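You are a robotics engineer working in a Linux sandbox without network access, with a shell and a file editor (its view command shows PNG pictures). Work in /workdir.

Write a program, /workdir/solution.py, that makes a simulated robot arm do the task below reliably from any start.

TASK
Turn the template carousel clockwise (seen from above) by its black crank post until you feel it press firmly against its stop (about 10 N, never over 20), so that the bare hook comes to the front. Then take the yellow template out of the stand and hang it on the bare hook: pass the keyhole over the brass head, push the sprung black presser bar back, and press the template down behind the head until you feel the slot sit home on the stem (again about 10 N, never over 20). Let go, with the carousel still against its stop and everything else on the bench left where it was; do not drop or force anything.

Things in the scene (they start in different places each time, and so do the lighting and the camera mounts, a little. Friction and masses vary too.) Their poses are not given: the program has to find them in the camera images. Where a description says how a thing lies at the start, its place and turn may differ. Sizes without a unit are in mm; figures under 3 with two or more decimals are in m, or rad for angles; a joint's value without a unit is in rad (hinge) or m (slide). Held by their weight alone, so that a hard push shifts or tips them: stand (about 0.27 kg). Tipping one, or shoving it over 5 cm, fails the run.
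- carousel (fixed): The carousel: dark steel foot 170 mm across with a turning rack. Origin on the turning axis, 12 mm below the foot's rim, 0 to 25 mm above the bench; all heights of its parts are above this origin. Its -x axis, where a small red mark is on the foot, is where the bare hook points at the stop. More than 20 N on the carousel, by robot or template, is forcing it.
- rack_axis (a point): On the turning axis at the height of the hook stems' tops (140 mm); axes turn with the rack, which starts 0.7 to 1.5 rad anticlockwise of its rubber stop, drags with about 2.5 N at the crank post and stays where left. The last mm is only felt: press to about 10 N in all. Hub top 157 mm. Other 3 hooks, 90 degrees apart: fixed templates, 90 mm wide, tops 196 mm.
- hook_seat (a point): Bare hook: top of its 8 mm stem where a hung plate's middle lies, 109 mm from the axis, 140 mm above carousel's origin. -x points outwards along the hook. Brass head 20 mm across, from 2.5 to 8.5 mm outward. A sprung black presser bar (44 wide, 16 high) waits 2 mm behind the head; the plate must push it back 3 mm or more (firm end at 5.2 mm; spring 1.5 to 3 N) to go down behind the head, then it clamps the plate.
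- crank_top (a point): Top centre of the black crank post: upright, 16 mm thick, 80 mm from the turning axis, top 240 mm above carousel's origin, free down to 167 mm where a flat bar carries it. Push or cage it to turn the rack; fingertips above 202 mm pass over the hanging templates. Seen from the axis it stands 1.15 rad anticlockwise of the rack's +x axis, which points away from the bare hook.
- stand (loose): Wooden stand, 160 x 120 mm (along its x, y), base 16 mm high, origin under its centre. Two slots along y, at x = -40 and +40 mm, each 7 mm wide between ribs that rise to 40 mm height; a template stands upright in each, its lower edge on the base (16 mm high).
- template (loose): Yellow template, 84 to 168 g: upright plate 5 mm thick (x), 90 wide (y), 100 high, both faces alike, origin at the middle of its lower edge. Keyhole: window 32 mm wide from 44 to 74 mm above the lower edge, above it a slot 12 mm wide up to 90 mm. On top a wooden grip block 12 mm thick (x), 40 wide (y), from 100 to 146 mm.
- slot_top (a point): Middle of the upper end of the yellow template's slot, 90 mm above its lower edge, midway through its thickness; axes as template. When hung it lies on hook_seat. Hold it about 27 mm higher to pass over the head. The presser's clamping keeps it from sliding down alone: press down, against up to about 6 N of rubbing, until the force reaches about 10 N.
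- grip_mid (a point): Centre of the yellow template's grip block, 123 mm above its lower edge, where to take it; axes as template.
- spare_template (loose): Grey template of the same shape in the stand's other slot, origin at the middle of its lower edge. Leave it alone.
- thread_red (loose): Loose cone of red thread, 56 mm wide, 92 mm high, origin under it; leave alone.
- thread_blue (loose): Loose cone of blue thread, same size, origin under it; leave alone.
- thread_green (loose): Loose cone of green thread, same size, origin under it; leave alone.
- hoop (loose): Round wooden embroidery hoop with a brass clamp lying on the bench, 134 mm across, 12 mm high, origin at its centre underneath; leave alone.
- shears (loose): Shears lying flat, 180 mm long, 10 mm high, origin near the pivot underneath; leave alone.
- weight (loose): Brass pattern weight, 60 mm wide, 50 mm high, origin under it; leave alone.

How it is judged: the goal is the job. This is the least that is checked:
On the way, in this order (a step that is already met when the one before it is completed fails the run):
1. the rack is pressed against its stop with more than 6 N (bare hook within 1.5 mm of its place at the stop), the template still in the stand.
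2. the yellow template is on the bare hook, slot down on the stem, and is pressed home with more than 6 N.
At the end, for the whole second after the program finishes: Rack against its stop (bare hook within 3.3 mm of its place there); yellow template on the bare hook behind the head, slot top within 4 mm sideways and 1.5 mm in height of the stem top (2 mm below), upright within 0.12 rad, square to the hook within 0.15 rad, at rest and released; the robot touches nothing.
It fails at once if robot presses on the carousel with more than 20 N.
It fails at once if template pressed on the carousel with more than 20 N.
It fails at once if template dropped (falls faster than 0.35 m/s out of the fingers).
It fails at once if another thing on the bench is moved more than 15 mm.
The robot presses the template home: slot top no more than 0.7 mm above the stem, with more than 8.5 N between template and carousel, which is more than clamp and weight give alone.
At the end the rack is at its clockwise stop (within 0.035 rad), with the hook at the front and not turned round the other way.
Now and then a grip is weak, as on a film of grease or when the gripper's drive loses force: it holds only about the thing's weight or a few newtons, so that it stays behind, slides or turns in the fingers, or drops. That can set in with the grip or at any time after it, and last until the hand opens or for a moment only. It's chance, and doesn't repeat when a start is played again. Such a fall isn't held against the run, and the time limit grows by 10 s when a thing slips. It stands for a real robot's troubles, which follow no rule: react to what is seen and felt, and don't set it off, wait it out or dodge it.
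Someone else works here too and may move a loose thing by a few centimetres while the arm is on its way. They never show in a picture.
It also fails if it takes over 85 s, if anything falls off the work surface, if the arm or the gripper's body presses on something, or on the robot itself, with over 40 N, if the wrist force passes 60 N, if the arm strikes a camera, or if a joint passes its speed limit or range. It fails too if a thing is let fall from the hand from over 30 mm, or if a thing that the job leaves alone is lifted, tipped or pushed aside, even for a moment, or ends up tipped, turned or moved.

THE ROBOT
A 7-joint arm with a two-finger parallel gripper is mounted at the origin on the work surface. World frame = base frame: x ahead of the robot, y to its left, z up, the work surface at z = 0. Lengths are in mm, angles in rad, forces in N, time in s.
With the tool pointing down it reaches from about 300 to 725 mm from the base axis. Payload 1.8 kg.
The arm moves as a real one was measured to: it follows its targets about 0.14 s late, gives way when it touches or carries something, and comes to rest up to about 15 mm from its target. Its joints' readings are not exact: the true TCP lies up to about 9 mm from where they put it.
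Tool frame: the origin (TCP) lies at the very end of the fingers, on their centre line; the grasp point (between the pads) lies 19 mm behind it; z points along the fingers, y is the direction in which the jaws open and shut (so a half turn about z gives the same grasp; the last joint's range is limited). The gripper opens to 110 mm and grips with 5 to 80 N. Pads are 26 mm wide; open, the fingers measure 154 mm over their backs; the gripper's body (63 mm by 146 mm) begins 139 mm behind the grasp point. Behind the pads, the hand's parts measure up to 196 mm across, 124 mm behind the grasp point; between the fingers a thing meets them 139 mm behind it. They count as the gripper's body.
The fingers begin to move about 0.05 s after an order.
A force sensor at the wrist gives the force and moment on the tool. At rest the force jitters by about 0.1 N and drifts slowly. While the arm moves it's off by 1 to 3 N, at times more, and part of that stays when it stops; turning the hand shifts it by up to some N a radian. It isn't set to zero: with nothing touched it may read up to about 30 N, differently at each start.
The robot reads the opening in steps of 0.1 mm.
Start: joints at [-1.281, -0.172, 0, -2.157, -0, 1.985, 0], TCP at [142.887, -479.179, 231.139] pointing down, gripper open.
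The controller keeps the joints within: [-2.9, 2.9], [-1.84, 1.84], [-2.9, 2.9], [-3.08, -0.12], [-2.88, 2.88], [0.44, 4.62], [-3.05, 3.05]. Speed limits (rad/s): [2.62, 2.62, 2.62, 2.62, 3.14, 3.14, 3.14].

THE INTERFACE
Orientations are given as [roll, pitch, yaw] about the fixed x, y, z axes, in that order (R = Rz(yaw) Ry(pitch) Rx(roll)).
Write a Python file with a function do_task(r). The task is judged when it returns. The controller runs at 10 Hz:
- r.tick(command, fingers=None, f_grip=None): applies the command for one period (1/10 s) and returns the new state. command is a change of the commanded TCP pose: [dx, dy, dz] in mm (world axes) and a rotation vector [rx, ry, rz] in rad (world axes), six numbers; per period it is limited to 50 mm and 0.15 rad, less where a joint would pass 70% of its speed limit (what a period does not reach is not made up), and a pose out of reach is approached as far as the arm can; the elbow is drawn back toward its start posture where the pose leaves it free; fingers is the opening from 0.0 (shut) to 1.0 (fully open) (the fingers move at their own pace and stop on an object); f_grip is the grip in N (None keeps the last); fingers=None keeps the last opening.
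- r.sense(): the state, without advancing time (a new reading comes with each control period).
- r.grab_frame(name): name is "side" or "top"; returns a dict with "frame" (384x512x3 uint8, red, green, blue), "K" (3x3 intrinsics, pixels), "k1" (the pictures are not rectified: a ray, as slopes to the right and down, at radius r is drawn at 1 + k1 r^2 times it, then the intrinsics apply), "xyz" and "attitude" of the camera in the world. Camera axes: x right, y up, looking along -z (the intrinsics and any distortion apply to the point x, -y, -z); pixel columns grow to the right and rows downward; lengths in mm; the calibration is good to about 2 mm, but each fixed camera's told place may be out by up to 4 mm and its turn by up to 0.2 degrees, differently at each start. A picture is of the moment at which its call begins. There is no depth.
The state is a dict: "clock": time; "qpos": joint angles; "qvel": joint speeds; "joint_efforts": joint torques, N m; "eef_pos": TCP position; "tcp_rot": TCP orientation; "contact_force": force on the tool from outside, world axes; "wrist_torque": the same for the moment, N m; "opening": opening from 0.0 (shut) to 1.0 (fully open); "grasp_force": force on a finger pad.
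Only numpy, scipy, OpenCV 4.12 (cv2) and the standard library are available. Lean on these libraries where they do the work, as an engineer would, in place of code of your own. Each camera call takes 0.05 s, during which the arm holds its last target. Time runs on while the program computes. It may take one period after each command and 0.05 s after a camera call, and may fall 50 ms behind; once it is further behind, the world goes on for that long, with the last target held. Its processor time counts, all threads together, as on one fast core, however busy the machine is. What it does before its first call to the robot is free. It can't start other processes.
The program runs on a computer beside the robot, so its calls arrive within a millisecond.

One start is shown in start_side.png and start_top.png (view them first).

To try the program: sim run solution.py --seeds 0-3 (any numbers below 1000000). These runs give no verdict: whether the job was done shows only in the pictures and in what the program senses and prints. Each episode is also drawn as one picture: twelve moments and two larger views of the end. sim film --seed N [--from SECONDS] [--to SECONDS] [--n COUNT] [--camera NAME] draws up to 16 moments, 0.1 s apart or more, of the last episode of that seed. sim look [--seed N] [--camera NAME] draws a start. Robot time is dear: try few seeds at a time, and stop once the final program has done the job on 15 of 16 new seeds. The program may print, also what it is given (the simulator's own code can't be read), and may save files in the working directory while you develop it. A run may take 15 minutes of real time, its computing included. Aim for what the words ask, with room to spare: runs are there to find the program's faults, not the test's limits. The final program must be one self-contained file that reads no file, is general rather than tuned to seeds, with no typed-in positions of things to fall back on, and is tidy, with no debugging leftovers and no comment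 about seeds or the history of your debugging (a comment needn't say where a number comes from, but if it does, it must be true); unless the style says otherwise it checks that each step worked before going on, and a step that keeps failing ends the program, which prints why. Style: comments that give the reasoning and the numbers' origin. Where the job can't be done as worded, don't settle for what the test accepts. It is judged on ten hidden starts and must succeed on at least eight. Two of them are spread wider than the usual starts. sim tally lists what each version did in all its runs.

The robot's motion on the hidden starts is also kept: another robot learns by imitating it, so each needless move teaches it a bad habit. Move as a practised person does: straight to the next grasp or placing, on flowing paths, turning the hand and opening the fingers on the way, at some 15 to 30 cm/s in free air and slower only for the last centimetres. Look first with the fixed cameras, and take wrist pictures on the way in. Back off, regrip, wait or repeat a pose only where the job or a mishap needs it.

View /workdir/start_side.png

View /workdir/start_top.png

```bash
cd /workdir; ls -la; sim --help; sim run --help; sim look --help; sim film --help; nproc; python3 -V
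```

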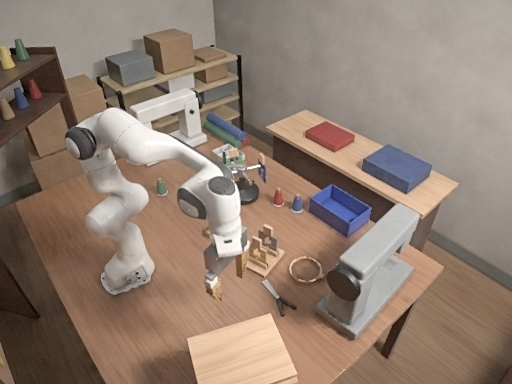

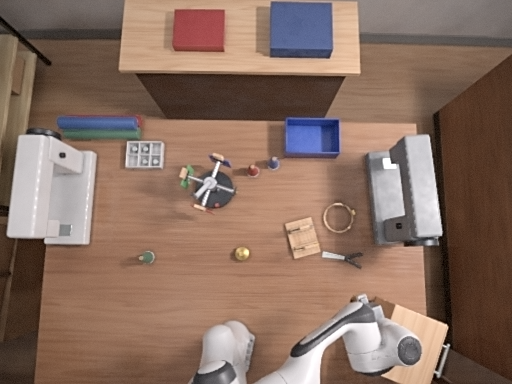

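```text
total 552
drwxr-xr-x  3 agent agent   4096 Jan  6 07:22 .
drwxr-xr-x 23 root  root    4096 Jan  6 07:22 ..
drwxr-xr-x  2 agent agent   4096 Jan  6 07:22 pics
-rw-r--r--  1 agent agent 276657 Jan  1  1970 start_side.png
-rw-r--r--  1 agent agent 273609 Jan  1  1970 start_top.png
usage: sim [-h] {run,look,film,tally} ...

positional arguments:
  {run,look,film,tally}

options:
  -h, --help            show this help message and exit
usage: sim run [-h] [--seeds SEEDS] [--film] program

positional arguments:
  program

options:
  -h, --help     show this help message and exit
  --seeds SEEDS
  --film
usage: sim look [-h] [--seed SEED] [--camera CAMERA]

options:
  -h, --help       show this help message and exit
  --seed SEED
  --camera CAMERA
usage: sim film [-h] [--seed SEED] [--from START] [--to STOP] [--n N]
                [--camera CAMERA]

options:
  -h, --help       show this help message and exit
  --seed SEED
  --from START
  --to STOP
  --n N
  --camera CAMERA
4
Python 3.13.15
```

```bash
cd /workdir; mkdir -p dev data; cat > dev/grab.py <<'E'
import numpy as np, pickle, time, os
def do_task(r):
    s=r.sense()
    out={'s':s}
    for n in ('side','top'):
        out[n]=[r.grab_frame(n) for _ in range(3)]
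    print(s)
    for n in ('side','top'): print({k:v for k,v in out[n][0].items() if k!='frame'})
    i=0
    while os.path.exists(f'/workdir/data/g{i}.pkl'): i+=1
    pickle.dump(out,open(f'/workdir/data/g{i}.pkl','wb'))
    print(i, [a for a in dir(r) if not a.startswith('__')])
E
sim run dev/grab.py --seeds 0-1; ls data pics; sim look --seed 5; sim tally; python3 -c "import matplotlib" ; pip list 2>/dev/null
```

```text
seed 0: ran (1.6 s)
  peaks (forces smoothed over 0.04 s; joint_speed as a share of its limit): {'wrist_N': 0.04, 'joint_speed': 0.0}
  printed:
    {'clock': 0.0, 'qpos': array([-1.28100453e+00, -1.72507207e-01,  1.75686505e-05, -2.15729244e+00,
           -4.24905729e-08,  1.98512988e+00,  8.37907215e-06]), 'qvel': array([-0.00366927, -0.00133675, -0.00298363, -0.00032805,  0.00148823,
            0.0056423 ,  0.00069103]), 'joint_efforts': array([-5.15775772e-03, -2.69443673e+01, -1.50923620e-01,  2.50917872e+01,
            7.24171441e-01,  2.63396795e+00, -2.15735234e-02]), 'eef_pos': array([ 142.85607256, -479.05450783,  231.26262169]), 'tcp_rot': array([ 3.14158960e+00, -3.44654532e-04, -1.28099558e+00]), 'contact_force': array([ 2.40748389,  4.57538373, -7.66046312]), 'wrist_torque': array([ 0.15092045, -0.01050088,  0.03979719]), 'grasp_force': 0.0, 'opening': 1.0004343891402716}
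    {'K': array([[376.07044899,   0.        , 256.76178256],
           [  0.        , 376.07044899, 192.12869787],
           [  0.        ,   0.        ,   1.        ]]), 'k1': -0.12306476776975608, 'xyz': array([ -252.2721273 , -1098.76262924,  1198.0495279 ]), 'attitude': array([ 0.89174438, -0.00806198, -0.68978608])}
    {'K': array([[329.94170733,   0.        , 260.88092826],
           [  0.        , 329.94170733, 200.67032282],
           [  0.        ,   0.        ,   1.        ]]), 'k1': -0.02694101345268497, 'xyz': array([ 391.66747054, -115.49142982, 1464.06792905]), 'attitude': array([ 1.33129368e-01, -1.56506121e-03, -1.57670334e+00])}
    1 ['MotionError', 'grab_frame', 'sense', 'tick']
seed 1: ran (1.6 s)
  peaks (forces smoothed over 0.04 s; joint_speed as a share of its limit): {'wrist_N': 0.04, 'joint_speed': 0.0}
  printed:
    {'clock': 0.0, 'qpos': array([-1.28099915e+00, -1.72502283e-01,  1.00761228e-05, -2.15729778e+00,
            1.47519472e-06,  1.98514409e+00, -2.24020688e-06]), 'qvel': array([-3.13052200e-03,  3.14808550e-05,  4.04541650e-03,  2.85917594e-03,
            1.95069271e-03,  2.84576588e-03,  1.74654159e-03]), 'joint_efforts': array([-4.57683878e-03, -2.69400447e+01, -1.48845594e-01,  2.50969328e+01,
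            7.28021948e-01,  2.63562813e+00, -2.16412035e-02]), 'eef_pos': array([ 142.85626611, -479.05670786,  231.25888378]), 'tcp_rot': array([ 3.14159227e+00, -3.48593756e-04, -1.28098758e+00]), 'contact_force': array([ 0.66703927, -4.39877974, -1.9763505 ]), 'wrist_torque': array([ 0.01197973, -0.0094262 ,  0.01307161]), 'grasp_force': 0.0, 'opening': 1.0004343891402716}
    {'K': array([[376.07044899,   0.        , 256.76178256],
           [  0.        , 376.07044899, 192.12869787],
           [  0.        ,   0.        ,   1.        ]]), 'k1': -0.12306476776975608, 'xyz': array([ -252.76122706, -1084.22582157,  1212.22752414]), 'attitude': array([ 0.88320176,  0.02052937, -0.71282458])}
    {'K': array([[329.94170733,   0.        , 260.88092826],
           [  0.        , 329.94170733, 200.67032282],
           [  0.        ,   0.        ,   1.        ]]), 'k1': -0.02694101345268497, 'xyz': array([ 376.635001  , -105.67385021, 1486.71531671]), 'attitude': array([ 0.14070577,  0.00282783, -1.59086979])}
    0 ['MotionError', 'grab_frame', 'sense', 'tick']
2 run
data:
g0.pkl
g1.pkl

pics:
picture: /workdir/pics/look_1.png
version 1, dev/grab.py: 2 runs, on seeds 0-1; peak wrist force 0 N, highest fall 0 mm, largest shift of a thing to be left alone 0 mm
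The program as it stands hasn't run.
Traceback (most recent call last):
  File "<string>", line 1, in <module>
    import matplotlib
ModuleNotFoundError: No module named 'matplotlib'
```

```bash
cd /workdir; rm data/*; cat > dev/grab.py <<'E'
import numpy as np, pickle
def do_task(r):
    out={'s':r.sense()}
    for n in ('side','top'):
        out[n]=[r.grab_frame(n) for _ in range(2)]
    key='%d'%abs(out['top'][0]['xyz'][0]*1000)
    pickle.dump(out,open(f'/workdir/data/g{key}.pkl','wb'))
    print('KEY',key)
E
sim run dev/grab.py --seeds 0-11 > /tmp/o.txt; python3 - <<'E'
import re,os
t=open('/tmp/o.txt').read()
for s,k in re.findall(r'seed (\d+):.*?KEY (\d+)',t,re.S):
    os.rename(f'/workdir/data/g{k}.pkl',f'/workdir/data/s{s}.pkl')
E
ls data
cat > dev/common.py <<'E'
import numpy as np, pickle, cv2
from scipy.spatial.transform import Rotation as Rot
def load(s): return pickle.load(open(f'/workdir/data/s{s}.pkl','rb'))
def proj(c,P):
    R=Rot.from_euler('xyz',c['attitude']).as_matrix()
    q=(np.asarray(P,float)-c['xyz'])@R
    x=q[...,0]/-q[...,2]; y=-q[...,1]/-q[...,2]
    d=1+c['k1']*(x*x+y*y);K=c['K']
    return np.stack([K[0,0]*x*d+K[0,2],K[1,1]*y*d+K[1,2]],-1)
def save(n,im): cv2.imwrite(f'/workdir/pics/{n}.png',np.ascontiguousarray(im[...,::-1]))
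E
cd dev; python3 - <<'E'
from common import *
for n,(x0,y0,x1,y1) in (('top',(130,110,400,310)),('side',(150,110,370,320))):
    ims=[cv2.resize(load(s)[n][0]['frame'][y0:y1,x0:x1],None,fx=2,fy=2,interpolation=cv2.INTER_CUBIC) for s in range(12)]
    save('all_'+n,np.vstack([np.hstack(ims[i:i+3]) for i in range(0,12,3)]))
d=load(0); print(np.std(d['top'][0]['frame'].astype(float)-d['top'][1]['frame']))
E
```

View /workdir/pics/all_top.png

View /workdir/pics/all_side.png

```text
s0.pkl
s1.pkl
s10.pkl
s11.pkl
s2.pkl
s3.pkl
s4.pkl
s5.pkl
s6.pkl
s7.pkl
s8.pkl
s9.pkl
2.8984646820138384
```

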